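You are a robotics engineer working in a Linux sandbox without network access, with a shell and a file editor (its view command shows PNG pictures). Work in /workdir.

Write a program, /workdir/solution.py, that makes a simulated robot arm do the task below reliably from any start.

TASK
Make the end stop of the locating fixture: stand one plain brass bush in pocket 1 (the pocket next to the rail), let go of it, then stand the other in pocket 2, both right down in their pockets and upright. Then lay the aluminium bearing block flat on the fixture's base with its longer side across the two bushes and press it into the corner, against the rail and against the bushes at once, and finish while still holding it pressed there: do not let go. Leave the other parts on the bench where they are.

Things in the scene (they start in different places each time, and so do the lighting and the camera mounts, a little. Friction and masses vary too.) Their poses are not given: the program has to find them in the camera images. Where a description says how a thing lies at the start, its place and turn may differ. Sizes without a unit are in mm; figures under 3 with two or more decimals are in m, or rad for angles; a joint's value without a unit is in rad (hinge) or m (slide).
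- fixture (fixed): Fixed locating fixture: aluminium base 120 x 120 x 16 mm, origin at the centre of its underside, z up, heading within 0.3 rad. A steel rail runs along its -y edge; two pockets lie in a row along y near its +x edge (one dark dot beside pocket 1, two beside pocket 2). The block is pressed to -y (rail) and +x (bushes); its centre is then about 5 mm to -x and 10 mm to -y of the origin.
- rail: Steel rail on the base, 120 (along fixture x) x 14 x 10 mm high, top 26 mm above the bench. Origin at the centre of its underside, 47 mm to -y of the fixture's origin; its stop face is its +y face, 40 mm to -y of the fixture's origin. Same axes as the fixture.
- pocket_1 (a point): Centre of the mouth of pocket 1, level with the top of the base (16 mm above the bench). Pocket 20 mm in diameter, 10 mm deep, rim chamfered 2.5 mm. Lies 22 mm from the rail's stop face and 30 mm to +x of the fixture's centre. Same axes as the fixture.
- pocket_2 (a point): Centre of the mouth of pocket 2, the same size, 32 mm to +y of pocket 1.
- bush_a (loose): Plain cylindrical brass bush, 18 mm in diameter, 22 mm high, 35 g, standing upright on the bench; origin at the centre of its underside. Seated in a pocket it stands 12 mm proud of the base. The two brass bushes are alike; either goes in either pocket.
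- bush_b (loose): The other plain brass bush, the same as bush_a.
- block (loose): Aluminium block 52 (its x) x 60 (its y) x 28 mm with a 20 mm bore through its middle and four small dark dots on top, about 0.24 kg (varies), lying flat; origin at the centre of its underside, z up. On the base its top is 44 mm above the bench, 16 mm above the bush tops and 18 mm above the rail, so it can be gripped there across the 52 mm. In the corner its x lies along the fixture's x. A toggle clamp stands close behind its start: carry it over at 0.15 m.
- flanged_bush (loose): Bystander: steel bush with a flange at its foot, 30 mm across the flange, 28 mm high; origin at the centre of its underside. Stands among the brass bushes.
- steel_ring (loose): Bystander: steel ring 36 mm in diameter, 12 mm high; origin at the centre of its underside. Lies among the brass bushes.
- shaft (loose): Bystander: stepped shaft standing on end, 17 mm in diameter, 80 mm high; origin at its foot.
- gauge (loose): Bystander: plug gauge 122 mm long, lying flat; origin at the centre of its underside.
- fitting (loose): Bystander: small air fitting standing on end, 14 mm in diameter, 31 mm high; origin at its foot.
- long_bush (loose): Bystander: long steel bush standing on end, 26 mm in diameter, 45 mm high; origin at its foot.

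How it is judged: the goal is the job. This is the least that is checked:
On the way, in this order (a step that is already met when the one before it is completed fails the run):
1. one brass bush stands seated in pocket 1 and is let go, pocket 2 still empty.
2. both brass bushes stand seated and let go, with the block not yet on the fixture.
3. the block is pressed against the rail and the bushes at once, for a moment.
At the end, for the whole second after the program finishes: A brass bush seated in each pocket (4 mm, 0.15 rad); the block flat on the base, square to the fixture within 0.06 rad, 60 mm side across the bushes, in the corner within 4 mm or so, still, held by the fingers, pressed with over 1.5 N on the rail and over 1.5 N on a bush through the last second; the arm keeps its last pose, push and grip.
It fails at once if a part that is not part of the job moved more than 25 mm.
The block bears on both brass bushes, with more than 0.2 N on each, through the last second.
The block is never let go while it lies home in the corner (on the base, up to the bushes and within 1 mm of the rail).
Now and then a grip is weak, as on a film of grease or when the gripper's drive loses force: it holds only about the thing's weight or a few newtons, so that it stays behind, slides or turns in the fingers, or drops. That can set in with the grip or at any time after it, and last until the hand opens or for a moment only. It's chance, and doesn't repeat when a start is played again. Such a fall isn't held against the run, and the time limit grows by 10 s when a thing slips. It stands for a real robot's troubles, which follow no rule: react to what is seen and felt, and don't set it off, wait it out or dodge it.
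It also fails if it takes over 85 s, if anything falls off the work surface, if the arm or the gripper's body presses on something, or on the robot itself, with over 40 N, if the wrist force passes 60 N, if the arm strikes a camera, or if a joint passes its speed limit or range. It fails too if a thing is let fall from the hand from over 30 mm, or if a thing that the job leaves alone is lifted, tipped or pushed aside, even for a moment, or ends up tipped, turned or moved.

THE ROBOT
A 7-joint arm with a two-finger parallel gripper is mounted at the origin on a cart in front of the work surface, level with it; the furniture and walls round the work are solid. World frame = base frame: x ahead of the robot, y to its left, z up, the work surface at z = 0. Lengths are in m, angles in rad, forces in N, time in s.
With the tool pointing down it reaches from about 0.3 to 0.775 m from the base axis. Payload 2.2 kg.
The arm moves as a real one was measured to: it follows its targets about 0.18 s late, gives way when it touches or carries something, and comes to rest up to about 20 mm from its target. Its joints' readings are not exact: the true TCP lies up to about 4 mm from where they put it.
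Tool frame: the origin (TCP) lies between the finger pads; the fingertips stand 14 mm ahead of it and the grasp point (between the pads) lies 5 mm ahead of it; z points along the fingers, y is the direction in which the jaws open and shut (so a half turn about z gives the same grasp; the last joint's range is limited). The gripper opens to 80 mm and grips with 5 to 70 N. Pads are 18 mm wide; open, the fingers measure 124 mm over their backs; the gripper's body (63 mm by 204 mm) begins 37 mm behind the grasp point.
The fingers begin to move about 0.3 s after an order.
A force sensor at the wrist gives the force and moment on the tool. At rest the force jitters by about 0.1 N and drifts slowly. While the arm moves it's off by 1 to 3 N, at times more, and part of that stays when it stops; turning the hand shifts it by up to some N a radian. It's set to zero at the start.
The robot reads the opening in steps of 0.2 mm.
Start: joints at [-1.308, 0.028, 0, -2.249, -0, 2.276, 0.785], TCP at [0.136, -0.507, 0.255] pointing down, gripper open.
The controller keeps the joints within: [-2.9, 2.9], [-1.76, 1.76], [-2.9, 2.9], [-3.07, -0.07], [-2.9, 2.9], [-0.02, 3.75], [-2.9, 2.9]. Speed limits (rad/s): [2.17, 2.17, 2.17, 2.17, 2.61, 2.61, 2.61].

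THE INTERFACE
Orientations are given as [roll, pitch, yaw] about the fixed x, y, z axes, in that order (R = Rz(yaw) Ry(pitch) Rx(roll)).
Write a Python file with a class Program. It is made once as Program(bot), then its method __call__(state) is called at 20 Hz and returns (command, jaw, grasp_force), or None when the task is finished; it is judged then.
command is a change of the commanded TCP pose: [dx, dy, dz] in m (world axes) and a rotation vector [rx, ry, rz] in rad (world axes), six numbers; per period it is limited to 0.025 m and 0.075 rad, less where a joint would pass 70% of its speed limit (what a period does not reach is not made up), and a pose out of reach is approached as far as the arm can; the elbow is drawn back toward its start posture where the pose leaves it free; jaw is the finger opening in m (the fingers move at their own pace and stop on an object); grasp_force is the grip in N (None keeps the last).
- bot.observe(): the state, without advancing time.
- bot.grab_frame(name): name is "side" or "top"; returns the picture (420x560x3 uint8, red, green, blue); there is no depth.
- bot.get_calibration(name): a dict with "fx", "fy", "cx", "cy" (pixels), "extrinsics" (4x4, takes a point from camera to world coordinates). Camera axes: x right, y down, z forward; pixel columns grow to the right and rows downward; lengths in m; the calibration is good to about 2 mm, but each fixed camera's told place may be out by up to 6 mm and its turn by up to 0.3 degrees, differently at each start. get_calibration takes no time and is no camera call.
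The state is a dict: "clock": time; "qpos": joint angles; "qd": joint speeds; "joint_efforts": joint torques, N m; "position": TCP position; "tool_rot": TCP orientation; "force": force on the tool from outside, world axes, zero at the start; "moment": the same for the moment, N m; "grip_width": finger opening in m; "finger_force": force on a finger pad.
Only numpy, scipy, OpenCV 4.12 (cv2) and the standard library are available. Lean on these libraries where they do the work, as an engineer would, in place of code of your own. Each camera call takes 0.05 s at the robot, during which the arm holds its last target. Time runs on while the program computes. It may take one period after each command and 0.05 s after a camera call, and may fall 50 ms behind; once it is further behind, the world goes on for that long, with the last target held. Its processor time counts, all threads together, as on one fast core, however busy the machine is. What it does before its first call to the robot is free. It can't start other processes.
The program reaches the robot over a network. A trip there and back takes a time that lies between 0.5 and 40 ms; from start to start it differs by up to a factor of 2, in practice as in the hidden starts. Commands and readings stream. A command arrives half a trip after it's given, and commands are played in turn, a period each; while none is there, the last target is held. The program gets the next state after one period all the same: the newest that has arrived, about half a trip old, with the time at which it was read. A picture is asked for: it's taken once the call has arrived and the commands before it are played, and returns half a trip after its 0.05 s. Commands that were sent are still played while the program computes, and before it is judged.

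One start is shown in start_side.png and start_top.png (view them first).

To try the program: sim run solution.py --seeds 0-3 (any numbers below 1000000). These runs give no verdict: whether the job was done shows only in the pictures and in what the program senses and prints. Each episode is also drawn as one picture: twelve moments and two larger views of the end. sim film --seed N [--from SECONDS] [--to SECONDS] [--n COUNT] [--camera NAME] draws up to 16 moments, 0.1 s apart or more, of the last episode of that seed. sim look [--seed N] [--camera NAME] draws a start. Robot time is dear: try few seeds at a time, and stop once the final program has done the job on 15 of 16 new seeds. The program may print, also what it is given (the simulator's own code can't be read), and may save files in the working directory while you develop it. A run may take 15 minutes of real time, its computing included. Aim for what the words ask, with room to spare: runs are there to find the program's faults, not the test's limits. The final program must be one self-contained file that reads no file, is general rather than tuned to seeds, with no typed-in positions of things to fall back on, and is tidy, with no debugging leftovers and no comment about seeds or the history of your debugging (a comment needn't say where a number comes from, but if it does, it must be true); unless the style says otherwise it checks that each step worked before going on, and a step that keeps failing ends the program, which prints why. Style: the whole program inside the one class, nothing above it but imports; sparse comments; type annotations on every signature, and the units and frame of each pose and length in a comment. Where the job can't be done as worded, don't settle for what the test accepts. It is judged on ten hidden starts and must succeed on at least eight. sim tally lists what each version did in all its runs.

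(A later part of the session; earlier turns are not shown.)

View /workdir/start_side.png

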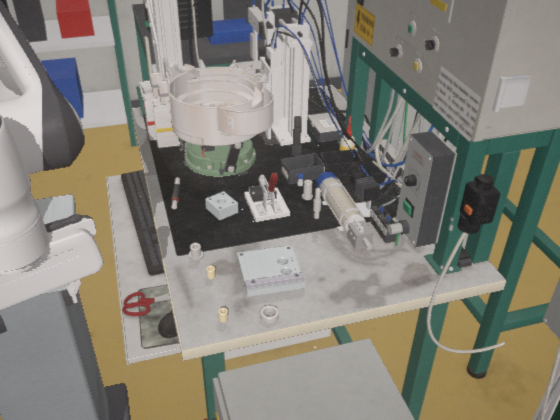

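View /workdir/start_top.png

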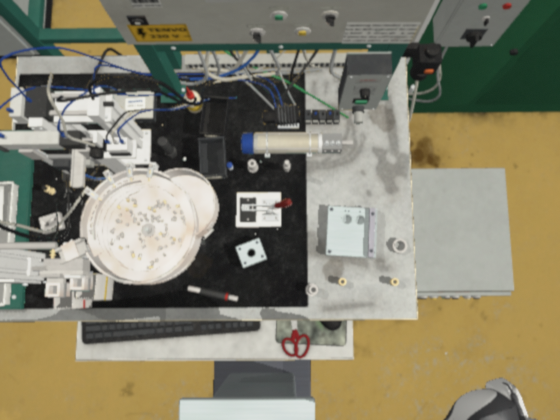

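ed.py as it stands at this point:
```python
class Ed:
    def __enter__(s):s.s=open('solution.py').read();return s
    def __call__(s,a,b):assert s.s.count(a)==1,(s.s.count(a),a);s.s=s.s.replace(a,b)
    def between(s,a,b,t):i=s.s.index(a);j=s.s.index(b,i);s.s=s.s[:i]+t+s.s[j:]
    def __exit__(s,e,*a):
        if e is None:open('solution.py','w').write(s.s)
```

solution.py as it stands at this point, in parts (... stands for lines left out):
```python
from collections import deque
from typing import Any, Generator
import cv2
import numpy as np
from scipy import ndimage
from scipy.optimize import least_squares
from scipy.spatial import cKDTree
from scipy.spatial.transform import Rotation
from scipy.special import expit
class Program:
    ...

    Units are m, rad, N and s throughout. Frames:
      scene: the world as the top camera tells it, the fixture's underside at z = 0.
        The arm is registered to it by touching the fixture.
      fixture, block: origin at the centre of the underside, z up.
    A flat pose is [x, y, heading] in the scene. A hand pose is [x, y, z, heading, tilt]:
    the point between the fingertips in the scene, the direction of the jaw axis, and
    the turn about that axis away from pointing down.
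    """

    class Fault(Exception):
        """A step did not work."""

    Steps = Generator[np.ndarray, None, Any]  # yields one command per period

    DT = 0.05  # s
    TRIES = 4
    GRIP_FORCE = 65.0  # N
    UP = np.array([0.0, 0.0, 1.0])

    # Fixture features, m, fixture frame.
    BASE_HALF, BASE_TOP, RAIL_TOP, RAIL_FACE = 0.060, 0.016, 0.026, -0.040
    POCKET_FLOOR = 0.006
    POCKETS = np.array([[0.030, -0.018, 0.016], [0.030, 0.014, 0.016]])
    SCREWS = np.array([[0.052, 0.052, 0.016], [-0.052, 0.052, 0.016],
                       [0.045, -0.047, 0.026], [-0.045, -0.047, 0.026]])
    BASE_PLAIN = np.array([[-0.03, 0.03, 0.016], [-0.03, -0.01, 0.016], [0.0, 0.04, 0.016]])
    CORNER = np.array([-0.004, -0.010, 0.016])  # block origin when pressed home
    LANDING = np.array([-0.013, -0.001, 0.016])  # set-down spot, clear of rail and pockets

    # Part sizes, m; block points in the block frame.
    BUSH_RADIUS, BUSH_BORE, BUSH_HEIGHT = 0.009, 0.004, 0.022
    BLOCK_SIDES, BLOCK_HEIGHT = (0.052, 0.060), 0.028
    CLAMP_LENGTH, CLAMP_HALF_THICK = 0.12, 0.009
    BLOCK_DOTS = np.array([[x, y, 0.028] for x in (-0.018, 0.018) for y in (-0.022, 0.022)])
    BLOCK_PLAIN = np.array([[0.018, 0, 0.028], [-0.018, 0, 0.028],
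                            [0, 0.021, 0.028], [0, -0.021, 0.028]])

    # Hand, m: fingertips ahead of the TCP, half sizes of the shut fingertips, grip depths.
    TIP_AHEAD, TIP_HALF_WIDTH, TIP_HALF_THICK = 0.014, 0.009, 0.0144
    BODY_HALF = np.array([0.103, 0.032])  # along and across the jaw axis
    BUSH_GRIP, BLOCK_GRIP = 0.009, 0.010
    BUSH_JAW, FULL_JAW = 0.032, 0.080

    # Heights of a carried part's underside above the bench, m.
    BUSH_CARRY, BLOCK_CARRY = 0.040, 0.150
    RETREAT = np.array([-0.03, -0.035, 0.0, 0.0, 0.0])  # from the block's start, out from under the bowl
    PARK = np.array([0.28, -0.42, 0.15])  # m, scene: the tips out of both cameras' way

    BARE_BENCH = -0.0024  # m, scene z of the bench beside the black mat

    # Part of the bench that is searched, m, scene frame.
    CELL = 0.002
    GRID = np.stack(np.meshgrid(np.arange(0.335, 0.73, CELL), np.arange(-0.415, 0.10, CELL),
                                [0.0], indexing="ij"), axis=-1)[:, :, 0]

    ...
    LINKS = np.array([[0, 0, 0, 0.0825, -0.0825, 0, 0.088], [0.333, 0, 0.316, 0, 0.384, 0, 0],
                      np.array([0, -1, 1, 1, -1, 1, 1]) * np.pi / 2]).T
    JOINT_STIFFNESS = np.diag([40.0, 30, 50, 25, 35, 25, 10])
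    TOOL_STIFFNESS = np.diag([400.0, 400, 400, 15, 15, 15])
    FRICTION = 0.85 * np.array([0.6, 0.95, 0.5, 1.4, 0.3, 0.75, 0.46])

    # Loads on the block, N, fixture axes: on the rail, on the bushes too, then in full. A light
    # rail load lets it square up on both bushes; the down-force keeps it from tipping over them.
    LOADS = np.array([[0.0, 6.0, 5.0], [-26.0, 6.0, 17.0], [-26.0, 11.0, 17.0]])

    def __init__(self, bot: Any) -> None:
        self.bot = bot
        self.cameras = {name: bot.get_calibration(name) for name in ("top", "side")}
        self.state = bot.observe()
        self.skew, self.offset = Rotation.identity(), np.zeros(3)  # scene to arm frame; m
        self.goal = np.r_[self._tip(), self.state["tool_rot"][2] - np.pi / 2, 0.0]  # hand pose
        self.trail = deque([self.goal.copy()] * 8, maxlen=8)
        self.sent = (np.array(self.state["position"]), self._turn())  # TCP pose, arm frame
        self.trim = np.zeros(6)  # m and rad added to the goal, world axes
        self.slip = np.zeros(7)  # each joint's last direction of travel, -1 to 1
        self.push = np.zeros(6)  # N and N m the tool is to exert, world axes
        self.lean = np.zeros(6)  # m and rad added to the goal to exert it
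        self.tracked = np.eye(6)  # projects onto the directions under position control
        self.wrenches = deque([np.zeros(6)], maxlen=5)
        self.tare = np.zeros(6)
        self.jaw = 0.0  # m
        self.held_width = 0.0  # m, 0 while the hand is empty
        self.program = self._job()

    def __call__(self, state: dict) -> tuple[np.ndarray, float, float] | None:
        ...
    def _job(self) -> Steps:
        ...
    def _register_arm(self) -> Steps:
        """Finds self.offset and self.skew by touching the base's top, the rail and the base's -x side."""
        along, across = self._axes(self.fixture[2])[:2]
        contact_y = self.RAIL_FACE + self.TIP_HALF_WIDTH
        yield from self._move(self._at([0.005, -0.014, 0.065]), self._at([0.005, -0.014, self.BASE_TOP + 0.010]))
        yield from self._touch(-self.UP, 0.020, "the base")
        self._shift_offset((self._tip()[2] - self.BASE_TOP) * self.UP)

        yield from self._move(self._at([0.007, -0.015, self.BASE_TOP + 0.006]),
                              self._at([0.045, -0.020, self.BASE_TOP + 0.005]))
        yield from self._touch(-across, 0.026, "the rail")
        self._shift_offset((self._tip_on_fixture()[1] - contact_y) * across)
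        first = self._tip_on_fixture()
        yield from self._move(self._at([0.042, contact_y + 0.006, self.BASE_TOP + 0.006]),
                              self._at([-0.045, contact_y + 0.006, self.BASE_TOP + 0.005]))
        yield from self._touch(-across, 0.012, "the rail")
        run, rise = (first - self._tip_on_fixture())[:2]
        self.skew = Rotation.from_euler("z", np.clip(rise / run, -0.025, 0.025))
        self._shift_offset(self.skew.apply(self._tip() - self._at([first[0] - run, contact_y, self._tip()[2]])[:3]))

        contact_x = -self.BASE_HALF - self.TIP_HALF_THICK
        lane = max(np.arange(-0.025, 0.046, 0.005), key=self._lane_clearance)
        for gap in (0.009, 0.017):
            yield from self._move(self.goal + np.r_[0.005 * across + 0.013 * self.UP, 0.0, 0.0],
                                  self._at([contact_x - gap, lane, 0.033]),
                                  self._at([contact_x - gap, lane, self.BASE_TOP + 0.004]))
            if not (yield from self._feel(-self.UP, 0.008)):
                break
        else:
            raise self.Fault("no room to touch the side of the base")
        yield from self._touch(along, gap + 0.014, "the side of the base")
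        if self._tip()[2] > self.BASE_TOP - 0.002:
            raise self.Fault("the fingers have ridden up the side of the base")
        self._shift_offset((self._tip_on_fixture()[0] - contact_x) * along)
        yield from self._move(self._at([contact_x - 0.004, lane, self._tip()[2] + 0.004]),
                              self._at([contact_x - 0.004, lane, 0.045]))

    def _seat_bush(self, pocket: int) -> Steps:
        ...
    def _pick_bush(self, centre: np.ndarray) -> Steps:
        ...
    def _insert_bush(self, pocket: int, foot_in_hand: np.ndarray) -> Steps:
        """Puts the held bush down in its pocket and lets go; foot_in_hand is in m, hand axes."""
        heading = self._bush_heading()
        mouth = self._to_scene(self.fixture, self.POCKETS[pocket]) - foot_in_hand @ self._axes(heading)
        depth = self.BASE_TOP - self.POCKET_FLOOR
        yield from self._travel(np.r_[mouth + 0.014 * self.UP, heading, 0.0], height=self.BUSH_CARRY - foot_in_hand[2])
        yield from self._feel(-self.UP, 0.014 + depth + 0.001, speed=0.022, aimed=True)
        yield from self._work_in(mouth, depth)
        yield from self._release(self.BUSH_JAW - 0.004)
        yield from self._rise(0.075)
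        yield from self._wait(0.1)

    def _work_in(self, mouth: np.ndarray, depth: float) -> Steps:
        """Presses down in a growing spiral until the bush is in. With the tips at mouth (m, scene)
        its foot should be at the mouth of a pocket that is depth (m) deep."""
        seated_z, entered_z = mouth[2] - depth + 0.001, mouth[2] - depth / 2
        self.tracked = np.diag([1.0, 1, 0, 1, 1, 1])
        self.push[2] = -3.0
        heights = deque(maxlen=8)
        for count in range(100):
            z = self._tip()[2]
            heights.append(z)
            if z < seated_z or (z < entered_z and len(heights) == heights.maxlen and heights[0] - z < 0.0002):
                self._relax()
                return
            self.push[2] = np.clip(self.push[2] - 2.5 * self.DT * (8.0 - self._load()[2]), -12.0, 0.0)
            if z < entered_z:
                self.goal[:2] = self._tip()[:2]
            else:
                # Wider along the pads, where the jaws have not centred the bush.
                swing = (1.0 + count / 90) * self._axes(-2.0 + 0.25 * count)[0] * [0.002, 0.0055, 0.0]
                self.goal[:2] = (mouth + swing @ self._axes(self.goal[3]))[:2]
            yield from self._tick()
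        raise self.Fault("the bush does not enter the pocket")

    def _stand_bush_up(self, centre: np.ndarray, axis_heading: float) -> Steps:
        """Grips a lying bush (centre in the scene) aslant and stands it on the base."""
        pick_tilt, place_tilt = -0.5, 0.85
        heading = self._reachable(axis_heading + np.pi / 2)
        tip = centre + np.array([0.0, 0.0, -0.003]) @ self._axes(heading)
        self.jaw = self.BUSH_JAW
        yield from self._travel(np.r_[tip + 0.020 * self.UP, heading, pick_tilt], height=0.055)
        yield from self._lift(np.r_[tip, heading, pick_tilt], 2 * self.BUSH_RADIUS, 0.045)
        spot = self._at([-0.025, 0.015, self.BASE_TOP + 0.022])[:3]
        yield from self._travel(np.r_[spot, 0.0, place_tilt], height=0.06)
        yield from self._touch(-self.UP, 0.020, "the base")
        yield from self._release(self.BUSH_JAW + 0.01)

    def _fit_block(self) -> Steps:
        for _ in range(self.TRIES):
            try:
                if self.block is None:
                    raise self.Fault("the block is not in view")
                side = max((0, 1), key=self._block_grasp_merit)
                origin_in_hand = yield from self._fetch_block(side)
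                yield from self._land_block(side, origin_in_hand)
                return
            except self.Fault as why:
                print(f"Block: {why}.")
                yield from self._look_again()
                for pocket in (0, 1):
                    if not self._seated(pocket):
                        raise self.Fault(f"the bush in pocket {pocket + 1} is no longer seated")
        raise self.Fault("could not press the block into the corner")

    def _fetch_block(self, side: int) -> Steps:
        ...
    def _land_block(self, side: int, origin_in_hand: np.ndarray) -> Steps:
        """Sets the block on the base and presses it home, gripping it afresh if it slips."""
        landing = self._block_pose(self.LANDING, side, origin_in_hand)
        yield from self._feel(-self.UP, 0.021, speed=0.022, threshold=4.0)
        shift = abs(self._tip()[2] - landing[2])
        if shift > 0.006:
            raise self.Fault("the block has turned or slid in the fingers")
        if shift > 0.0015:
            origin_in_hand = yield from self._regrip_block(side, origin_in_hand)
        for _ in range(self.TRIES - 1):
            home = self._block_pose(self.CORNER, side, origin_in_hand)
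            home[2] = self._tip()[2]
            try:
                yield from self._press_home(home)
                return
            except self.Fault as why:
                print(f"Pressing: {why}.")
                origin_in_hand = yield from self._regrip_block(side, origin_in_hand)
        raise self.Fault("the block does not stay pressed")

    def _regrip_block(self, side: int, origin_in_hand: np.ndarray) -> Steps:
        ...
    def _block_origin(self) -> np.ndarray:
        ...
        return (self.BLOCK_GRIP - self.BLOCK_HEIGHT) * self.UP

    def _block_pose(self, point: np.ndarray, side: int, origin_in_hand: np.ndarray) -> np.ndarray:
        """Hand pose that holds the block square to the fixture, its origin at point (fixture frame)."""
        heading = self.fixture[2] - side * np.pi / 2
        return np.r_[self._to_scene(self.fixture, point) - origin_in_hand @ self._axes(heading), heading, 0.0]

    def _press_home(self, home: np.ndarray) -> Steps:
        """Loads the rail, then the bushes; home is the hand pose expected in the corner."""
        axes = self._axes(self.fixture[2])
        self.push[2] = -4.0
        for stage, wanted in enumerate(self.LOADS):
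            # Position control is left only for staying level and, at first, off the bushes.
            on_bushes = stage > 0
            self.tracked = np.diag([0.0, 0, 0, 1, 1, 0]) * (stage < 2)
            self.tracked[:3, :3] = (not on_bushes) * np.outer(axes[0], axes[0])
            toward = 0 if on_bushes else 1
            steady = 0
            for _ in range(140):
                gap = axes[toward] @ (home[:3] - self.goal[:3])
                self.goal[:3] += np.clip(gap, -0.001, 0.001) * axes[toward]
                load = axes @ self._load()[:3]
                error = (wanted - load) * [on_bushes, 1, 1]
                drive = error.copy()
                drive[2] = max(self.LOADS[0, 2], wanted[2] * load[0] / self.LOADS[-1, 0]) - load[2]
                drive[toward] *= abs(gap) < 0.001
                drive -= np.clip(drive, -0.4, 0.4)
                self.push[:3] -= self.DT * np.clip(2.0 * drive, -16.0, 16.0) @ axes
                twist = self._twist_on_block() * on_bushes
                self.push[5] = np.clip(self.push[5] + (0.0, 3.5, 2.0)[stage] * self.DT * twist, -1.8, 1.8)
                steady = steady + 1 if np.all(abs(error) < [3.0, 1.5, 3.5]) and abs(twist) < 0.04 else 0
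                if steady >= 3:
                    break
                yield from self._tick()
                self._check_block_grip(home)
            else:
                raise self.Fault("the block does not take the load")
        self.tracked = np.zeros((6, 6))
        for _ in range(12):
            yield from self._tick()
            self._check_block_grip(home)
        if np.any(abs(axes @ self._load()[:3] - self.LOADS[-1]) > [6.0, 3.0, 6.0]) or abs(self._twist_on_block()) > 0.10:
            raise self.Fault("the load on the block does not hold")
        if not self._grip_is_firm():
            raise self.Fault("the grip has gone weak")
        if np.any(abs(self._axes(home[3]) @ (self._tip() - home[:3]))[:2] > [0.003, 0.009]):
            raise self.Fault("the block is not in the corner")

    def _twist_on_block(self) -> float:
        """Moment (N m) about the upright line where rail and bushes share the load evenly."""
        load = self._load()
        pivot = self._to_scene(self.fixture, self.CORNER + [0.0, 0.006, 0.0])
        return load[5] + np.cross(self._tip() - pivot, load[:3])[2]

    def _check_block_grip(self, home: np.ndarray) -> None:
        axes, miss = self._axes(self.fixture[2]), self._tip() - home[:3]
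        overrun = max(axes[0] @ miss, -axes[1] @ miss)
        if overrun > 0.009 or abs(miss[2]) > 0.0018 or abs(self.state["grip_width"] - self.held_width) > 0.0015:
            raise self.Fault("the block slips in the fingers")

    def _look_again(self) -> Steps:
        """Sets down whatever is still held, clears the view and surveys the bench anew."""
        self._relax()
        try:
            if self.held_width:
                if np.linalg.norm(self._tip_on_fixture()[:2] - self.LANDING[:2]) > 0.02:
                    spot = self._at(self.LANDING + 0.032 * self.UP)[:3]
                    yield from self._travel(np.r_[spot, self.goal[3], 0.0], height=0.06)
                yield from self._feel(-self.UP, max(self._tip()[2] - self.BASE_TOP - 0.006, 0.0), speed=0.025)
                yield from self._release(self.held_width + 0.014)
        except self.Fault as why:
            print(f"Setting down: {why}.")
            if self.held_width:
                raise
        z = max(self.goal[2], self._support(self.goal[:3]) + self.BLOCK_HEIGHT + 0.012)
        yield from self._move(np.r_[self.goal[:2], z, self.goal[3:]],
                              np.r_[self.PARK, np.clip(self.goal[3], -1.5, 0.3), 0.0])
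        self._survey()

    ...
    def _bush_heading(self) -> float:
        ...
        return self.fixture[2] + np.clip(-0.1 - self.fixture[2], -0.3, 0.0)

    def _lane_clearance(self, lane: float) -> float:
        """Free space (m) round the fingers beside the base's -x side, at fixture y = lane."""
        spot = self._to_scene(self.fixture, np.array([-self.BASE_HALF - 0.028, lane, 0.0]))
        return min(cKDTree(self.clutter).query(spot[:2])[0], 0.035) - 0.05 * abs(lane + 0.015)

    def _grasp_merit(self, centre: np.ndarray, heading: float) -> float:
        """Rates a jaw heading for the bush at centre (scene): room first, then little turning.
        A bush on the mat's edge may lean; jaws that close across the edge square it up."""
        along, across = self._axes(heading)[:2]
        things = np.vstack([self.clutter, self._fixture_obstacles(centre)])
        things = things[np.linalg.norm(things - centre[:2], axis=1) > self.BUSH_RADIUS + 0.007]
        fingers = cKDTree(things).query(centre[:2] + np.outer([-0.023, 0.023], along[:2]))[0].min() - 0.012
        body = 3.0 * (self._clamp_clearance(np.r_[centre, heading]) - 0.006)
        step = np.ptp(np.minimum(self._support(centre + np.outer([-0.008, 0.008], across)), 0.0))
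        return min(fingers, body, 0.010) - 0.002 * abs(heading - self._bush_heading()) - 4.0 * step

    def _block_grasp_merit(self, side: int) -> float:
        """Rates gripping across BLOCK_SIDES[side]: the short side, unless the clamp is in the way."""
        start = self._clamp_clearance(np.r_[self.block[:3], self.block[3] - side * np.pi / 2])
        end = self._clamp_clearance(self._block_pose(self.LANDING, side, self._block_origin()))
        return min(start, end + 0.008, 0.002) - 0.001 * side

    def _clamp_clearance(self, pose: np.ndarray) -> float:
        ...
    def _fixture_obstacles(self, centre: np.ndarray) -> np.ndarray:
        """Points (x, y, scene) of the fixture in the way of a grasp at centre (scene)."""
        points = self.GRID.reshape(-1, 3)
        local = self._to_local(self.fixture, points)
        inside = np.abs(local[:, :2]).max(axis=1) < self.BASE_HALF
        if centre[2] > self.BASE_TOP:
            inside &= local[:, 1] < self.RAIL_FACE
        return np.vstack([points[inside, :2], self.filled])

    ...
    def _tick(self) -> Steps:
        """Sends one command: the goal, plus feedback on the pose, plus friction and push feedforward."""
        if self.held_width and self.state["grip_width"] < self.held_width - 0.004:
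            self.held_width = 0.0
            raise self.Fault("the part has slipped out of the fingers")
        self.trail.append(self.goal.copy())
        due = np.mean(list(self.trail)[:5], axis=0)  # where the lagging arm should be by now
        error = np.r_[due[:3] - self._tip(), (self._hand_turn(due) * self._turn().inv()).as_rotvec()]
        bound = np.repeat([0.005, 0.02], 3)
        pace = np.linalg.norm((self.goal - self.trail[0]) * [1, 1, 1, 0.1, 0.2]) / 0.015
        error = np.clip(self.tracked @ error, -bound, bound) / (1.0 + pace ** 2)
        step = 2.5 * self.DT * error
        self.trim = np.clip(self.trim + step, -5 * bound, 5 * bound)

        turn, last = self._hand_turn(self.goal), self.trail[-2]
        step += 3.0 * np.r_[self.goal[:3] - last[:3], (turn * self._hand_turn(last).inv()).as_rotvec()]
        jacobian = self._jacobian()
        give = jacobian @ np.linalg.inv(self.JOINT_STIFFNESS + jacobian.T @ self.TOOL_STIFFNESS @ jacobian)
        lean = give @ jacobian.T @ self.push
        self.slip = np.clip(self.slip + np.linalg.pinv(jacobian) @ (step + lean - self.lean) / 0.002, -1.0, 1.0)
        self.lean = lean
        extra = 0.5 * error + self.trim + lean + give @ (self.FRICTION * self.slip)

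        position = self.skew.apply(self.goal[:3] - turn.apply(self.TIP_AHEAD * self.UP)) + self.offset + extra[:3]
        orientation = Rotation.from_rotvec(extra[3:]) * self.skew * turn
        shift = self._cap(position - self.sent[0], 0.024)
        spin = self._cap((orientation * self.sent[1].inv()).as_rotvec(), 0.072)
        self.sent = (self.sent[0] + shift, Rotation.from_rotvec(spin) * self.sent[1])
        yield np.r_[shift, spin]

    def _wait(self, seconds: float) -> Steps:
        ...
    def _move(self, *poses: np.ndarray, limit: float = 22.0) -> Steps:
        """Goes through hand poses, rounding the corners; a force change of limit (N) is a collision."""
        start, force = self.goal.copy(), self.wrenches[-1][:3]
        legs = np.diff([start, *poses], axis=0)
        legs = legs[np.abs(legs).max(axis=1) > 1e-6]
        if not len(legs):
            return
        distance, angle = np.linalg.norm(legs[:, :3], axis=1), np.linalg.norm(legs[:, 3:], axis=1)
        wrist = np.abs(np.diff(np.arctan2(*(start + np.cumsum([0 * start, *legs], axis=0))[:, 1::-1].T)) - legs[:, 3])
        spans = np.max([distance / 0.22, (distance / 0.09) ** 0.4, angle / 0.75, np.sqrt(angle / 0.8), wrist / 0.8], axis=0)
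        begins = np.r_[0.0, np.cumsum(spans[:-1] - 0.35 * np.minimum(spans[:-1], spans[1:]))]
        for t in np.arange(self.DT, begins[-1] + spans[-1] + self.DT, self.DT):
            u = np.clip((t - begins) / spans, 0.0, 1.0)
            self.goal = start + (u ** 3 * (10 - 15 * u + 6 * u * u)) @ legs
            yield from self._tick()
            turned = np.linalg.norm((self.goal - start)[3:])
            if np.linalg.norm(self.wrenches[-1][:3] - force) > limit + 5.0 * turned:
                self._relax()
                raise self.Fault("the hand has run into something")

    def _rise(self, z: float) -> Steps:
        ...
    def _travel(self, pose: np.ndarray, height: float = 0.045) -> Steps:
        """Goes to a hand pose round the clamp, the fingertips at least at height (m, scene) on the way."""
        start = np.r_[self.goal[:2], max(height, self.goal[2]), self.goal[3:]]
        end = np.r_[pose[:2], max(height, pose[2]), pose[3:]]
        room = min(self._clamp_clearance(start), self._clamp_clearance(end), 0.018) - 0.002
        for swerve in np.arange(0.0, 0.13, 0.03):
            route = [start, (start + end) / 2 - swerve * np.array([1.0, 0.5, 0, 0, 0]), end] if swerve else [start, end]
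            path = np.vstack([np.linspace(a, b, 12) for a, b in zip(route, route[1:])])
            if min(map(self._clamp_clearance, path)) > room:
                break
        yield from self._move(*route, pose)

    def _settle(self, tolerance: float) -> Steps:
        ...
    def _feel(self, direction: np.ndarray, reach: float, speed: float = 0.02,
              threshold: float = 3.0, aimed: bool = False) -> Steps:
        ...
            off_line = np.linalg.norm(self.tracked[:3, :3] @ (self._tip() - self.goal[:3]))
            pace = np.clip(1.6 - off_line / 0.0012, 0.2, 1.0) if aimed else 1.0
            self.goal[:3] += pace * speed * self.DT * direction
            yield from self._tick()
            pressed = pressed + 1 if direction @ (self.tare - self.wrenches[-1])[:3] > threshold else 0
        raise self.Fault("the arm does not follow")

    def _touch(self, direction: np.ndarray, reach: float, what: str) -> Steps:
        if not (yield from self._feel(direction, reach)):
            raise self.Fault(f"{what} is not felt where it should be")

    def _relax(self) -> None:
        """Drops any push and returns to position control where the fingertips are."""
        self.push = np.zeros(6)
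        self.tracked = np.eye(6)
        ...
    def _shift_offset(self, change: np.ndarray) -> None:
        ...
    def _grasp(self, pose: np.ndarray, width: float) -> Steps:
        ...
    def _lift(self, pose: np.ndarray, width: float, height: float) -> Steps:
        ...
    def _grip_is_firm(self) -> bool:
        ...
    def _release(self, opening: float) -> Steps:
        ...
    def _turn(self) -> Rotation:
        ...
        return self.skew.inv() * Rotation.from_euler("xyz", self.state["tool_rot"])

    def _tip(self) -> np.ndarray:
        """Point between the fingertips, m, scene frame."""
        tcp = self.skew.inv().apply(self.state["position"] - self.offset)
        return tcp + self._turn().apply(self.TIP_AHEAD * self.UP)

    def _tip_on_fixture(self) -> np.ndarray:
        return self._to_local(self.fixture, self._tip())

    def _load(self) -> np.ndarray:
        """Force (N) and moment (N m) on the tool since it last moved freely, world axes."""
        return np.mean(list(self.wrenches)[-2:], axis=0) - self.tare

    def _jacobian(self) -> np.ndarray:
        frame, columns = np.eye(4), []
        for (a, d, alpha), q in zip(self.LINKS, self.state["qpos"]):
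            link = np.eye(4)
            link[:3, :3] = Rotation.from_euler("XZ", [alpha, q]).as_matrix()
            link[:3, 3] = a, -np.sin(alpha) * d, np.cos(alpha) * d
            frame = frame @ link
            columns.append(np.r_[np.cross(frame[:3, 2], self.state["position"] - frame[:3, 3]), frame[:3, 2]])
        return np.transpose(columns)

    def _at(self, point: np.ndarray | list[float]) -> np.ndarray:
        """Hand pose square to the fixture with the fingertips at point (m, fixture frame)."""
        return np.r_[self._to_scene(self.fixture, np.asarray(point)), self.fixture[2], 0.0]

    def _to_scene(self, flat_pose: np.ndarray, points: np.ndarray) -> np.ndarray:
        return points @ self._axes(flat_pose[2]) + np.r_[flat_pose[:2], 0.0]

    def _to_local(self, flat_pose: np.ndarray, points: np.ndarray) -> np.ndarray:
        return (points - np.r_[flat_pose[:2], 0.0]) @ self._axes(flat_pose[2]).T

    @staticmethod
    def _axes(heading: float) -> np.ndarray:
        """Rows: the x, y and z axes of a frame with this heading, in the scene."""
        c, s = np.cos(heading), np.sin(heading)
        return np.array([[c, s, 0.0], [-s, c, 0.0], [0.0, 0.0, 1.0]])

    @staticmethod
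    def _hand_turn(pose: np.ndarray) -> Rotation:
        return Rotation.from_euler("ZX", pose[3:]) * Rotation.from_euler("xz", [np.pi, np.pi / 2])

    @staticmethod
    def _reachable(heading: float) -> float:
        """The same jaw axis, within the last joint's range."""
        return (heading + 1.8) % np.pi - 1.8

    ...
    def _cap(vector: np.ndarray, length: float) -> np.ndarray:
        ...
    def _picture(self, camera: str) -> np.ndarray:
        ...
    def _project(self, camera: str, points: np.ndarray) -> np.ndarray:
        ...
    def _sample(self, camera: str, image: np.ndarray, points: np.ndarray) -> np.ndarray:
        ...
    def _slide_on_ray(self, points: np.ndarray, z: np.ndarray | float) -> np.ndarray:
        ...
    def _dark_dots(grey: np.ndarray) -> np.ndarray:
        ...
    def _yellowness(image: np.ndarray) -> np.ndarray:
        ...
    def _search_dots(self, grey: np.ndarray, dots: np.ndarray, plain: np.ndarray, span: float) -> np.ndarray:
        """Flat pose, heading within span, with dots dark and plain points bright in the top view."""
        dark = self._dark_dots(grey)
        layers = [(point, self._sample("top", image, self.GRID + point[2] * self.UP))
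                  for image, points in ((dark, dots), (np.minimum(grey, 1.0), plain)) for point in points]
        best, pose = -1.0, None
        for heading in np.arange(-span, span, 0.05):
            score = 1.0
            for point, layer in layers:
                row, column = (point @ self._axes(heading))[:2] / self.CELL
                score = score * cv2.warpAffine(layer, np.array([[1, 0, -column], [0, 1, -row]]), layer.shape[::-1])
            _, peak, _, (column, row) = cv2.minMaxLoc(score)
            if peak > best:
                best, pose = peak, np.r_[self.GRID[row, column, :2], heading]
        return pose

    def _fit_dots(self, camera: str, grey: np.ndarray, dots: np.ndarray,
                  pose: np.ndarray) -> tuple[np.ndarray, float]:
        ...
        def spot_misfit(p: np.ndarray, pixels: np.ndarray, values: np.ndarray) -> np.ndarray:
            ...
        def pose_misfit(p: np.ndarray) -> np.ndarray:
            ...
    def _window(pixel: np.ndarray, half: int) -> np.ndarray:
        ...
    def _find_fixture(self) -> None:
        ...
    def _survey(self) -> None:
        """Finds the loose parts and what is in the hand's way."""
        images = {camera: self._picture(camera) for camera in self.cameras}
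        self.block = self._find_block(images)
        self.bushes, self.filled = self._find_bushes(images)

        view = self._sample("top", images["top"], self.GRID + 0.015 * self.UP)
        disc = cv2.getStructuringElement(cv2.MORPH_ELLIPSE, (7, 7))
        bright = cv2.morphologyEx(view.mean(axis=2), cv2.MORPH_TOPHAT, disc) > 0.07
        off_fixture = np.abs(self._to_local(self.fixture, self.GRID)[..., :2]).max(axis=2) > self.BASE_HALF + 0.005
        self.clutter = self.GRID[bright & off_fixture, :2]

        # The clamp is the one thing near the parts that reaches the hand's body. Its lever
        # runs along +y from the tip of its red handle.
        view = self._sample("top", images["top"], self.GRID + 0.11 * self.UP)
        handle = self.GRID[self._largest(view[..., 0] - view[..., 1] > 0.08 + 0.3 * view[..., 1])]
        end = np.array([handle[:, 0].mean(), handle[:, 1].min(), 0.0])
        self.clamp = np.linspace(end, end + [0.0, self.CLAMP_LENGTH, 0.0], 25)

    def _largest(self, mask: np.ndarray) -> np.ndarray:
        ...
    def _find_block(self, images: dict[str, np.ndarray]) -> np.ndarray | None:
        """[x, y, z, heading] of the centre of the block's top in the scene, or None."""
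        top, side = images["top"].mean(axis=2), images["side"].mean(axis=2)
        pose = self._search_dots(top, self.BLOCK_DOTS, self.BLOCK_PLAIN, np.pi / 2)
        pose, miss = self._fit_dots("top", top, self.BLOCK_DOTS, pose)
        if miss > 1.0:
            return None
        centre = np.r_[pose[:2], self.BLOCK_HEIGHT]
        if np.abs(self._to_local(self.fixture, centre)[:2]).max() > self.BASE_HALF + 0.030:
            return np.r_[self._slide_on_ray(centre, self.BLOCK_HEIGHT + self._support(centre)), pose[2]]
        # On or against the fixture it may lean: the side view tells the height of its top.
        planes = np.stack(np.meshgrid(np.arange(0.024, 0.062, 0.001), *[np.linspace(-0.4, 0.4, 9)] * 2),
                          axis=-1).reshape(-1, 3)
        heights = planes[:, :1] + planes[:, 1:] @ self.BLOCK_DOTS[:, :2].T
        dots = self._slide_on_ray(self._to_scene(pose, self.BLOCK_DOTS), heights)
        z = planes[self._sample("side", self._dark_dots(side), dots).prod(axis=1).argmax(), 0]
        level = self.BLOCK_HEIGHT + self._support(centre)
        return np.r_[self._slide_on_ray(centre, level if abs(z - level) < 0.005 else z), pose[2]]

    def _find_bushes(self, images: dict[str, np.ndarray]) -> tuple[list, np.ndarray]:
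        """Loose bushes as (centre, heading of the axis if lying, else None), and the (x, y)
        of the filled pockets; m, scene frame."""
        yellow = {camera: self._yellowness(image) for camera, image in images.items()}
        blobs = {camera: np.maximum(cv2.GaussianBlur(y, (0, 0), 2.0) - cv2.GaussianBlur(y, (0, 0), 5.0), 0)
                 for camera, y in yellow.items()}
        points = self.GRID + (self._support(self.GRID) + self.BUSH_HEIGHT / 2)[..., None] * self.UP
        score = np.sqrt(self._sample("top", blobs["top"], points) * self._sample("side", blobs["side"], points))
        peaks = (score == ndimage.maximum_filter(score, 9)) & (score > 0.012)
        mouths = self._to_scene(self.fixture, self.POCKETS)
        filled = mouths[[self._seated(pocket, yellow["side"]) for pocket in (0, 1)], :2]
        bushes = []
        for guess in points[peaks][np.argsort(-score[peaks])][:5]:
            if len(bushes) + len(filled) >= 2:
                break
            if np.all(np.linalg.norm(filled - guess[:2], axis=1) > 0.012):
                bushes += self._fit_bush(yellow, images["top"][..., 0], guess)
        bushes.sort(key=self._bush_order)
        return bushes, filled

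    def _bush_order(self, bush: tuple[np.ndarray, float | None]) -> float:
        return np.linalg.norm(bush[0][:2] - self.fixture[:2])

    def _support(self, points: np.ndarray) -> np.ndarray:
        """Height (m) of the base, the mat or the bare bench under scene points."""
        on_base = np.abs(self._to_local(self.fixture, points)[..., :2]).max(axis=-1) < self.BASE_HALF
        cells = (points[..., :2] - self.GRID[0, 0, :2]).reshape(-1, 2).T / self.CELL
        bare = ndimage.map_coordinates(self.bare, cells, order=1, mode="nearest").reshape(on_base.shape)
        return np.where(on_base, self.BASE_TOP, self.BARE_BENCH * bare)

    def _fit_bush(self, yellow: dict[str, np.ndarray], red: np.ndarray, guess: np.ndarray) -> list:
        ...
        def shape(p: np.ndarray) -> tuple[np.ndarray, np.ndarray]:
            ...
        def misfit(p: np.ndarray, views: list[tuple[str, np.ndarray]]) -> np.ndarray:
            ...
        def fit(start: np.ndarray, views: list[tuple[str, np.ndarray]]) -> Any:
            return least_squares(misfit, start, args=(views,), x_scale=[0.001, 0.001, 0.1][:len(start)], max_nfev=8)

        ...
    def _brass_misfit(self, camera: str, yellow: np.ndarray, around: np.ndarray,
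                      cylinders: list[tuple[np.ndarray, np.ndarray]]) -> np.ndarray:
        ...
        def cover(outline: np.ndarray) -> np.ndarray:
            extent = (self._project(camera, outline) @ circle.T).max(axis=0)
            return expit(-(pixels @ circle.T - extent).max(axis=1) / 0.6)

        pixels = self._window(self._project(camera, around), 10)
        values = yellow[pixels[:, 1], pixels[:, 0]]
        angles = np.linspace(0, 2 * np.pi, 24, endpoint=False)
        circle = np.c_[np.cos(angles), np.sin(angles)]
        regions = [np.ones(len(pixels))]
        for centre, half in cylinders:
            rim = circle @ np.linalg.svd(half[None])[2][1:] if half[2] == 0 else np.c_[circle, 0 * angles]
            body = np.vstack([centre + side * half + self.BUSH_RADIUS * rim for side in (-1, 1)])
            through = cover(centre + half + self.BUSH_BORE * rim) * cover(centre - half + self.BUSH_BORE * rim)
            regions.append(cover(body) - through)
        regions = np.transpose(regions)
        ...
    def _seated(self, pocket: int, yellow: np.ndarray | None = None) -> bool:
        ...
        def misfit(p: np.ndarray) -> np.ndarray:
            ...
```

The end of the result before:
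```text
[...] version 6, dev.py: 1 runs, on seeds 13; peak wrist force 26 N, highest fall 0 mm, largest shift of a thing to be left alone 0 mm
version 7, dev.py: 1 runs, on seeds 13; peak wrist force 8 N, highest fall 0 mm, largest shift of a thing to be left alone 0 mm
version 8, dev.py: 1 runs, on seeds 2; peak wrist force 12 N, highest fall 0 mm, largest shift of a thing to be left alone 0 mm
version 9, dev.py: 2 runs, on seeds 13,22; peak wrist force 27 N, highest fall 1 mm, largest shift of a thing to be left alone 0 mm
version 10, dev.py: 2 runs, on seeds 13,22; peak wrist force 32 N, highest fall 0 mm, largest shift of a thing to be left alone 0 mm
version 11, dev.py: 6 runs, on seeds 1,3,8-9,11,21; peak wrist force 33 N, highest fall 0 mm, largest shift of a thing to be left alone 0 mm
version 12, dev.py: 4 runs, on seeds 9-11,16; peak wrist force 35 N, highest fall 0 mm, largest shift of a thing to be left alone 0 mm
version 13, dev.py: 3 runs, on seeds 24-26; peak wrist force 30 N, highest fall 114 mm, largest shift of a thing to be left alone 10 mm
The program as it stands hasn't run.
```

```bash
cd /workdir && cat -n solution.py | sed -n 900,930p; ls; ls data | head -80; cat off.py; awk 'length>110' solution.py | wc -l
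```

View /workdir/start_top.png

View /workdir/start_side.png

```text
   900	        fit = least_squares(misfit, [0.0, proud], x_scale=0.001, max_nfev=8)
   901	        probes = mouth + np.array([[[0, -0.007, 0.006], [0.018, -0.007, 0.006], [-0.018, -0.007, 0.006]]])
   902	        wall, *beside = self._sample("side", cv2.blur(yellow, (3, 3)), probes)[0]
   903	        return bool(wall - max(beside) > 0.05 and fit.cost < 0.2 and np.abs(fit.x - [0.0, proud]).max() < 0.0045)
cal.py
data
dev.py
drop.py
ed.py
ed1.py
exp1.py
go.sh
grab.py
harness.py
ident.py
kin.py
off.py
pics
pl.py
rect.py
show.py
solution.py
start_side.png
start_top.png
tab.py
v1.py
v2.py
v3.py
v4.py
v5.py
v6.py
v7.py
v8.py
v9.py
exp1.pkl
log0.pkl
log1.pkl
log10.pkl
log11.pkl
log13.pkl
log16.pkl
log2.pkl
log21.pkl
log22.pkl
log24.pkl
log25.pkl
log26.pkl
log3.pkl
log8.pkl
log9.pkl
seed0.pkl
seed1.pkl
seed10.pkl
seed11.pkl
seed12.pkl
seed13.pkl
seed14.pkl
seed15.pkl
seed16.pkl
seed17.pkl
seed18.pkl
seed19.pkl
seed2.pkl
seed20.pkl
seed21.pkl
seed22.pkl
seed23.pkl
seed3.pkl
seed4.pkl
seed5.pkl
seed6.pkl
seed7.pkl
seed8.pkl
seed9.pkl
import pickle,time,sys,copy,numpy as np,solution
np.set_printoptions(precision=4,suppress=True,linewidth=200)
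class Bot:
    def __init__(s,d):s.d=d
    def get_calibration(s,n):return copy.deepcopy(s.d[n+'_cal'])
    def grab_frame(s,n):return s.d[n][0]
    def observe(s):return s.d['state']
ls=solution.least_squares;costs=[]
def spy(f,*a,**k):
    r=ls(f,*a,**k)
    if len(k.get('args',()))==1 and len(k['args'][0])==2:costs.append((r.cost,r.x))
    return r
solution.least_squares=spy
if __name__=='__main__':
  for s in range(24):
    p=solution.Program(Bot(pickle.load(open(f'data/seed{s}.pkl','rb'))));costs.clear()
    t=time.process_time();p._find_fixture();p._survey();t=time.process_time()-t
    print(s,p.fixture,p.block,[(b[0][:2],b[1]) for b in p.bushes],p.handle.mean(0),len(p.handle),round(t,2))
    print('    ',[(round(float(costs[i][0]),2),round(float(min(c[0] for c in costs[i+1:i+5])),2)) for i in range(0,len(costs),5)],[(min(np.linalg.norm(c[1][:2]-b[0][:2]) for c in costs[::5])*1e3).round(1).item() for b in p.bushes],
     'lane',round(max(map(p._lane_clearance,np.arange(-.025,.046,.005))),3),[max((round(float(min(p._hand_clearance(b[0],h),.012)-.002*abs(h-p._bush_heading())),4),round(float(h),1)) for h in np.arange(-1.9,1.25,.1)) for b in p.bushes])
16
```

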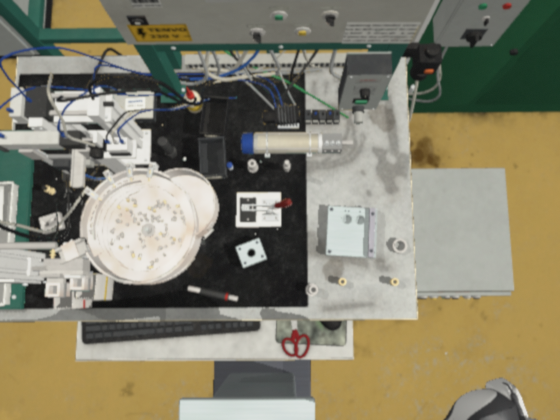

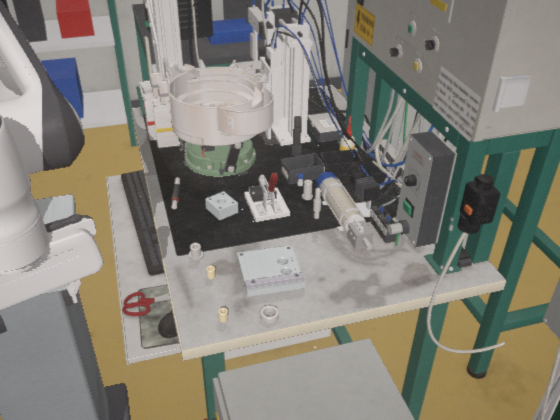

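```bash
cd /workdir && cp solution.py pics/solution_before_final.txt && cat > /tmp/e.py <<'EOF'
from ed import Ed
with Ed() as r:
    r.between('    def _stand_bush_up(','    def _fit_block(','''    def _stand_bush_up(self, centre: np.ndarray, axis_heading: float) -> Steps:
        """Grips a lying bush (centre in the scene) aslant and stands it on the base."""
        pick_tilt, place_tilt, laid_heading = -0.5, 0.85, -1.4
        at_sides, at_ends = (self._finger_room(centre, axis_heading + turn) for turn in (np.pi / 2, 0.0))
        if at_sides < min(at_ends, 0.003):
            # Hemmed in: it is first taken by its ends and laid in the open.
            yield from self._put_on_base(centre, self.BUSH_HEIGHT, axis_heading, 0.0, laid_heading, 0.0)
            centre, axis_heading = np.r_[self._tip()[:2], self.BASE_TOP + self.BUSH_RADIUS], laid_heading
        yield from self._put_on_base(centre, 2 * self.BUSH_RADIUS, axis_heading + np.pi / 2, pick_tilt,
                                     0.0, place_tilt)

    def _put_on_base(self, centre: np.ndarray, width: float, heading: float, tilt: float,
                     end_heading: float, end_tilt: float) -> Steps:
        """Grips a lying bush (centre in the scene) across width (m) with the hand at heading and
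        tilt, and sets it down on the base with the hand at end_heading and end_tilt (rad)."""
        grasp = np.r_[centre - 0.003 * self.UP, self._reachable(heading), tilt]
        self.jaw = width + 0.014
        yield from self._travel(grasp + [0, 0, 0.020, 0, 0], height=0.050)
        yield from self._lift(grasp, width, 0.040)
        spot = self._to_scene(self.fixture, self.SPARE_SPOT + 0.020 * self.UP)
        yield from self._travel(np.r_[spot, end_heading, end_tilt], height=0.055)
        yield from self._touch(-self.UP, 0.020, "the base")
        yield from self._release(width + 0.020)

''')
    r('''    LANDING = np.array([-0.013, -0.001, 0.016])  # set-down spot, clear of rail and pockets
''','''    LANDING = np.array([-0.013, -0.001, 0.016])  # block origin when set down, clear of the stops
    SPARE_SPOT = np.array([-0.028, 0.003, 0.016])  # where a fallen bush is stood up
''')
    r.between('    def _grasp_merit(','    def _block_grasp_merit(','''    def _finger_room(self, centre: np.ndarray, heading: float) -> float:
        """Free space (m) round the open fingers at a bush (centre in the scene) for a jaw heading."""
        things = np.vstack([self.clutter, self.filled])
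        things = things[np.linalg.norm(things - centre[:2], axis=1) > self.BUSH_RADIUS + 0.007]
        fingers = centre + np.outer([-0.023, 0.023], self._axes(heading)[0])
        tree = cKDTree(np.vstack([things, self._fixture_obstacles(centre)]))
        return tree.query(fingers[:, :2])[0].min() - 0.012

    def _grasp_merit(self, centre: np.ndarray, heading: float) -> float:
        """Rates a jaw heading for the bush at centre (scene): room first, then little turning.
        A bush on the mat's edge may lean; jaws that close across the edge square it up."""
        body = 3.0 * (self._clamp_clearance(np.r_[centre, heading]) - 0.006)
        room = min(self._finger_room(centre, heading), body, 0.010)
        flanks = centre + np.outer([-0.008, 0.008], self._axes(heading)[1])
        step = np.ptp(np.minimum(self._support(flanks), 0.0))
        return room - 0.002 * abs(heading - self._bush_heading()) - 4.0 * step

''')
    r('        return np.vstack([points[inside, :2], self.filled])','        return points[inside, :2]')
    r('''        wrist = np.abs(np.diff(np.arctan2(*(start + np.cumsum([0 * start, *legs], axis=0))[:, 1::-1].T)) - legs[:, 3])
        spans = np.max([distance / 0.22, (distance / 0.09) ** 0.4, angle / 0.75, np.sqrt(angle / 0.8), wrist / 0.8], axis=0)
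''','''        corners = np.cumsum([start, *legs], axis=0)
        swing = np.diff(np.arctan2(corners[:, 1], corners[:, 0]))
        wrist = np.abs(swing - legs[:, 3]) + 0.5 * np.abs(legs[:, 4])  # about the last joint's travel
        spans = np.max([distance / 0.22, (distance / 0.09) ** 0.4,
                        angle / 0.75, np.sqrt(angle / 0.8), wrist / 0.8], axis=0)
''')
    r('BASE_HALF, BASE_TOP, RAIL_TOP, RAIL_FACE = 0.060, 0.016, 0.026, -0.040\n    POCKET_FLOOR = 0.006','BASE_HALF, BASE_TOP, RAIL_FACE, POCKET_FLOOR = 0.060, 0.016, -0.040, 0.006')
    r('''    RETREAT = np.array([-0.03, -0.035, 0.0, 0.0, 0.0])  # from the block's start, out from under the bowl
    PARK = np.array([0.28, -0.42, 0.15])  # m, scene: the tips out of both cameras' way

''','''
    # m, scene: a step from the block's start out from under the feeder bowl; the tips' place
    # out of both cameras' way.
    RETREAT = np.array([-0.03, -0.035, 0.0, 0.0, 0.0])
    PARK = np.array([0.28, -0.42, 0.15])

''')
    r('''    def __init__(self, bot''','''    # What the cameras have found; m and rad, scene frame.
    fixture: np.ndarray  # flat pose
    block: np.ndarray | None  # [x, y, z, heading] of the centre of its top
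    bushes: list[tuple[np.ndarray, float | None]]  # loose ones: centre, heading of the axis if lying
    filled: np.ndarray  # (x, y) of the pockets that hold a bush
    clutter: np.ndarray  # (x, y) of GRID cells with something standing on them
    clamp: np.ndarray  # points along the toggle clamp's lever
    bare: np.ndarray  # per GRID cell: 0 on the mat, 1 on the bare bench

    def __init__(self, bot''')
    r('''        yield from self._move(self._at([0.005, -0.014, 0.065]), self._at([0.005, -0.014, self.BASE_TOP + 0.010]))
''','''        yield from self._move(self._at([0.005, -0.014, 0.065]),
                              self._at([0.005, -0.014, self.BASE_TOP + 0.010]))
''')
    r('''        self._shift_offset(self.skew.apply(self._tip() - self._at([first[0] - run, contact_y, self._tip()[2]])[:3]))
''','''        second = self._to_scene(self.fixture, np.array([first[0] - run, contact_y, self._tip()[2]]))
        self._shift_offset(self.skew.apply(self._tip() - second))
''')
    r('''        yield from self._travel(np.r_[mouth + 0.014 * self.UP, heading, 0.0], height=self.BUSH_CARRY - foot_in_hand[2])
''','''        yield from self._travel(np.r_[mouth + 0.014 * self.UP, heading, 0.0],
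                                height=self.BUSH_CARRY - foot_in_hand[2])
''')
    r('''            if z < seated_z or (z < entered_z and len(heights) == heights.maxlen and heights[0] - z < 0.0002):
''','''            stalled = len(heights) == heights.maxlen and heights[0] - z < 0.0002
            if z < seated_z or (z < entered_z and stalled):
''')
    r('''        return np.r_[self._to_scene(self.fixture, point) - origin_in_hand @ self._axes(heading), heading, 0.0]
''','''        tips = self._to_scene(self.fixture, point) - origin_in_hand @ self._axes(heading)
        return np.r_[tips, heading, 0.0]
''')
    r.between('    def _press_home(','    def _twist_on_block(','''    def _press_home(self, home: np.ndarray) -> Steps:
        """Builds up the LOADS and checks that they hold; home is the hand pose expected in the corner."""
        self.push[2] = -4.0
        for stage in range(len(self.LOADS)):
            yield from self._build_load(stage, home)
        self.tracked = np.zeros((6, 6))
        for _ in range(12):
            yield from self._tick()
            self._check_block_grip(home)
        error = self._axes(self.fixture[2]) @ self._load()[:3] - self.LOADS[-1]
        if np.any(abs(error) > [6.0, 3.0, 6.0]) or abs(self._twist_on_block()) > 0.10:
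            raise self.Fault("the load on the block does not hold")
        if not self._grip_is_firm():
            raise self.Fault("the grip has gone weak")
        if np.any(abs(self._axes(home[3]) @ (self._tip() - home[:3]))[:2] > [0.003, 0.009]):
            raise self.Fault("the block is not in the corner")

    def _build_load(self, stage: int, home: np.ndarray) -> Steps:
        """Slides the block toward the hand pose home and servos the push to LOADS[stage]."""
        axes, wanted, on_bushes = self._axes(self.fixture[2]), self.LOADS[stage], stage > 0
        toward = 0 if on_bushes else 1
        # Position control first keeps the block level and off the bushes, then only level, then is off.
        self.tracked = np.diag([0.0, 0, 0, 1, 1, 0]) * (stage < 2)
        self.tracked[:3, :3] = (not on_bushes) * np.outer(axes[0], axes[0])
        steady = 0
        for _ in range(140):
            gap = axes[toward] @ (home[:3] - self.goal[:3])
            self.goal[:3] += np.clip(gap, -0.001, 0.001) * axes[toward]
            load = axes @ self._load()[:3]
            error = (wanted - load) * [on_bushes, 1, 1]
            drive = error.copy()
            drive[2] = max(self.LOADS[0, 2], wanted[2] * load[0] / self.LOADS[-1, 0]) - load[2]
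            drive[toward] *= abs(gap) < 0.001
            drive -= np.clip(drive, -0.4, 0.4)
            self.push[:3] -= self.DT * np.clip(2.0 * drive, -16.0, 16.0) @ axes
            twist = self._twist_on_block() * on_bushes
            self.push[5] = np.clip(self.push[5] + (0.0, 3.5, 2.0)[stage] * self.DT * twist, -1.8, 1.8)
            steady = steady + 1 if np.all(abs(error) < [3.0, 1.5, 3.5]) and abs(twist) < 0.04 else 0
            if steady >= 3:
                return
            yield from self._tick()
            self._check_block_grip(home)
        raise self.Fault("the block does not take the load")

''')
    r('''    def _check_block_grip(self, home: np.ndarray) -> None:
''','''    def _check_block_grip(self, home: np.ndarray) -> None:
        """Faults if the hand gets past the hand pose home, or the block moves between the pads."""
''')
    r('''        if overrun > 0.009 or abs(miss[2]) > 0.0018 or abs(self.state["grip_width"] - self.held_width) > 0.0015:
''','''        spread = abs(self.state["grip_width"] - self.held_width)
        if overrun > 0.009 or abs(miss[2]) > 0.0018 or spread > 0.0015:
''')
    r('''                yield from self._feel(-self.UP, max(self._tip()[2] - self.BASE_TOP - 0.006, 0.0), speed=0.025)
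''','''                reach = max(self._tip()[2] - self.BASE_TOP - 0.006, 0.0)
                yield from self._feel(-self.UP, reach, speed=0.025)
''')
    r('''        self.slip = np.clip(self.slip + np.linalg.pinv(jacobian) @ (step + lean - self.lean) / 0.002, -1.0, 1.0)
''','''        joint_step = np.linalg.pinv(jacobian) @ (step + lean - self.lean)
        self.slip = np.clip(self.slip + joint_step / 0.002, -1.0, 1.0)
''')
    r('''        position = self.skew.apply(self.goal[:3] - turn.apply(self.TIP_AHEAD * self.UP)) + self.offset + extra[:3]
''','''        tcp = self.goal[:3] - turn.apply(self.TIP_AHEAD * self.UP)
        position = self.skew.apply(tcp) + self.offset + extra[:3]
''')
    r('''            route = [start, (start + end) / 2 - swerve * np.array([1.0, 0.5, 0, 0, 0]), end] if swerve else [start, end]
''','''            middle = (start + end) / 2 - swerve * np.array([1.0, 0.5, 0, 0, 0])
            route = [start, middle, end] if swerve else [start, end]
''')
    r('''            columns.append(np.r_[np.cross(frame[:3, 2], self.state["position"] - frame[:3, 3]), frame[:3, 2]])
''','''            axis, origin = frame[:3, 2], frame[:3, 3]
            columns.append(np.r_[np.cross(axis, self.state["position"] - origin), axis])
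''')
    r('''                score = score * cv2.warpAffine(layer, np.array([[1, 0, -column], [0, 1, -row]]), layer.shape[::-1])
''','''                shift = np.array([[1, 0, -column], [0, 1, -row]])
                score = score * cv2.warpAffine(layer, shift, layer.shape[::-1])
''')
    r('''        off_fixture = np.abs(self._to_local(self.fixture, self.GRID)[..., :2]).max(axis=2) > self.BASE_HALF + 0.005
        self.clutter = self.GRID[bright & off_fixture, :2]
''','''        self.clutter = self.GRID[bright & (self._beyond_base(self.GRID) > 0.005), :2]
''')
    r('np.abs(self._to_local(self.fixture, centre)[:2]).max() > self.BASE_HALF + 0.030','self._beyond_base(centre) > 0.030')
    r('np.abs(self._to_local(self.fixture, points)[..., :2]).max(axis=-1) < self.BASE_HALF\n        cells','self._beyond_base(points) < 0.0\n        cells')
    r('''        local = self._to_local(self.fixture, points)
        inside = np.abs(local[:, :2]).max(axis=1) < self.BASE_HALF
        if centre[2] > self.BASE_TOP:
            inside &= local[:, 1] < self.RAIL_FACE
''','''        inside = self._beyond_base(points) < 0.0
        if centre[2] > self.BASE_TOP:
            inside &= self._to_local(self.fixture, points)[:, 1] < self.RAIL_FACE
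''')
    r('''    def _to_scene(self, flat_pose: np.ndarray, points: np.ndarray) -> np.ndarray:
''','''    def _beyond_base(self, points: np.ndarray) -> np.ndarray:
        """How far (m) scene points lie outside the base's outline; negative inside."""
        return np.abs(self._to_local(self.fixture, points)[..., :2]).max(axis=-1) - self.BASE_HALF

    def _to_scene(self, flat_pose: np.ndarray, points: np.ndarray) -> np.ndarray:
        """Points (m) from the frame at flat_pose to the scene."""
''')
    r('''    def _to_local(self, flat_pose: np.ndarray, points: np.ndarray) -> np.ndarray:
''','''    def _to_local(self, flat_pose: np.ndarray, points: np.ndarray) -> np.ndarray:
        """Points (m) from the scene to the frame at flat_pose."""
''')
    r('''    def _tip_on_fixture(self) -> np.ndarray:
''','''    def _tip_on_fixture(self) -> np.ndarray:
        """Point between the fingertips, m, fixture frame."""
''')
    r('''    def _hand_turn(pose: np.ndarray) -> Rotation:
''','''    def _hand_turn(pose: np.ndarray) -> Rotation:
        """Tool orientation, in the scene, of a hand pose."""
''')
    r('''    def _touch(self, direction: np.ndarray, reach: float, what: str) -> Steps:
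''','''    def _touch(self, direction: np.ndarray, reach: float, what: str) -> Steps:
        """Creeps along a scene direction until it meets what, which must lie within reach (m)."""
''')
    r('''    def _bush_order(self, bush: tuple[np.ndarray, float | None]) -> float:
''','''    def _distance_to_fixture(self, bush: tuple[np.ndarray, float | None]) -> float:
        """From a bush's centre (scene) to the fixture's, m."""
''')
    r('key=self._bush_order','key=self._distance_to_fixture')
    r('''        blobs = {camera: np.maximum(cv2.GaussianBlur(y, (0, 0), 2.0) - cv2.GaussianBlur(y, (0, 0), 5.0), 0)
                 for camera, y in yellow.items()}
        points = self.GRID + (self._support(self.GRID) + self.BUSH_HEIGHT / 2)[..., None] * self.UP
        score = np.sqrt(self._sample("top", blobs["top"], points) * self._sample("side", blobs["side"], points))
''','''        blobs = {camera: np.maximum(cv2.GaussianBlur(y, (0, 0), 2.0) - cv2.GaussianBlur(y, (0, 0), 5.0), 0)
                 for camera, y in yellow.items()}
        points = self.GRID + (self._support(self.GRID) + self.BUSH_HEIGHT / 2)[..., None] * self.UP
        score = np.sqrt(np.prod([self._sample(*view, points) for view in blobs.items()], axis=0))
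''')
    r('''            return least_squares(misfit, start, args=(views,), x_scale=[0.001, 0.001, 0.1][:len(start)], max_nfev=8)
''','''            scale = [0.001, 0.001, 0.1][:len(start)]
            return least_squares(misfit, start, args=(views,), x_scale=scale, max_nfev=8)
''')
    r('''            through = cover(centre + half + self.BUSH_BORE * rim) * cover(centre - half + self.BUSH_BORE * rim)
            regions.append(cover(body) - through)
''','''            bore = centre + self.BUSH_BORE * rim
            regions.append(cover(body) - cover(bore + half) * cover(bore - half))
''')
    r('''        return bool(wall - max(beside) > 0.05 and fit.cost < 0.2 and np.abs(fit.x - [0.0, proud]).max() < 0.0045)''','''        in_place = np.abs(fit.x - [0.0, proud]).max() < 0.0045
        return bool(wall - max(beside) > 0.05 and fit.cost < 0.2 and in_place)''')
    r('''        """Puts the held bush down in its pocket and lets go; foot_in_hand is in m, hand axes."""''','''        """Puts the held bush down in its pocket and lets go; foot_in_hand is in m, hand axes."""''')
    r('''    the turn about that axis away from pointing down.
''','''    the turn about that axis away from pointing down. Hand axes are those of a frame with
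    the hand's heading: x along the jaw axis, z up.
''')
    r('''        """Sets the block on the base and presses it home, gripping it afresh if it slips."""''','''        """Sets the block on the base and presses it home, gripping it afresh if it slips;
        origin_in_hand is in m, hand axes."""''')
    r('''    # Part sizes, m; block points in the block frame.
    BUSH_RADIUS, BUSH_BORE, BUSH_HEIGHT = 0.009, 0.004, 0.022
    BLOCK_SIDES, BLOCK_HEIGHT = (0.052, 0.060), 0.028
    CLAMP_LENGTH, CLAMP_HALF_THICK = 0.12, 0.009
''','''    # Part sizes, m; block points in the block frame.
    BUSH_RADIUS, BUSH_BORE, BUSH_HEIGHT = 0.009, 0.004, 0.022
    CLAMP_LENGTH, CLAMP_HALF_THICK = 0.12, 0.009
    BLOCK_SIDES, BLOCK_HEIGHT = (0.052, 0.060), 0.028
''')
EOF
PYTHONPATH=. python3 /tmp/e.py && awk 'length>110{print FILENAME": "FNR": "length}' solution.py; python3 -m pyflakes solution.py 2>&1 | head
cat > /tmp/c.py <<'EOF'
from off import *
for s in range(24):
    p=solution.Program(Bot(pickle.load(open(f'data/seed{s}.pkl','rb'))))
    p._find_fixture();p._survey()
    sp=p._to_scene(p.fixture,p.SPARE_SPOT)
    hs=np.arange(-1.9,1.25,.1)
    t=time.process_time();o=[]
    for b in p.bushes:
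        m=[p._grasp_merit(b[0],h) for h in hs];o.append((round(hs[np.argmax(m)],1),round(max(m),4),b[1]))
    print(s,'lay',round(p._clamp_clearance(np.r_[sp,-1.4]),3),'pick',round(p._clamp_clearance(np.r_[sp+.05*p._axes(.17)[1],.17]),3),np.array([x[:2] for x in o]).ravel(),round((time.process_time()-t)/2,2))
EOF
PYTHONPATH=. python3 /tmp/c.py
```

```text
Traceback (most recent call last):
  File "/tmp/c.py", line 1, in <module>
    from off import *
  File "/workdir/off.py", line 1, in <module>
    import pickle,time,sys,copy,numpy as np,solution
  File "/workdir/solution.py", line 4, in <module>
    import cv2
ModuleNotFoundError: No module named 'cv2'
```

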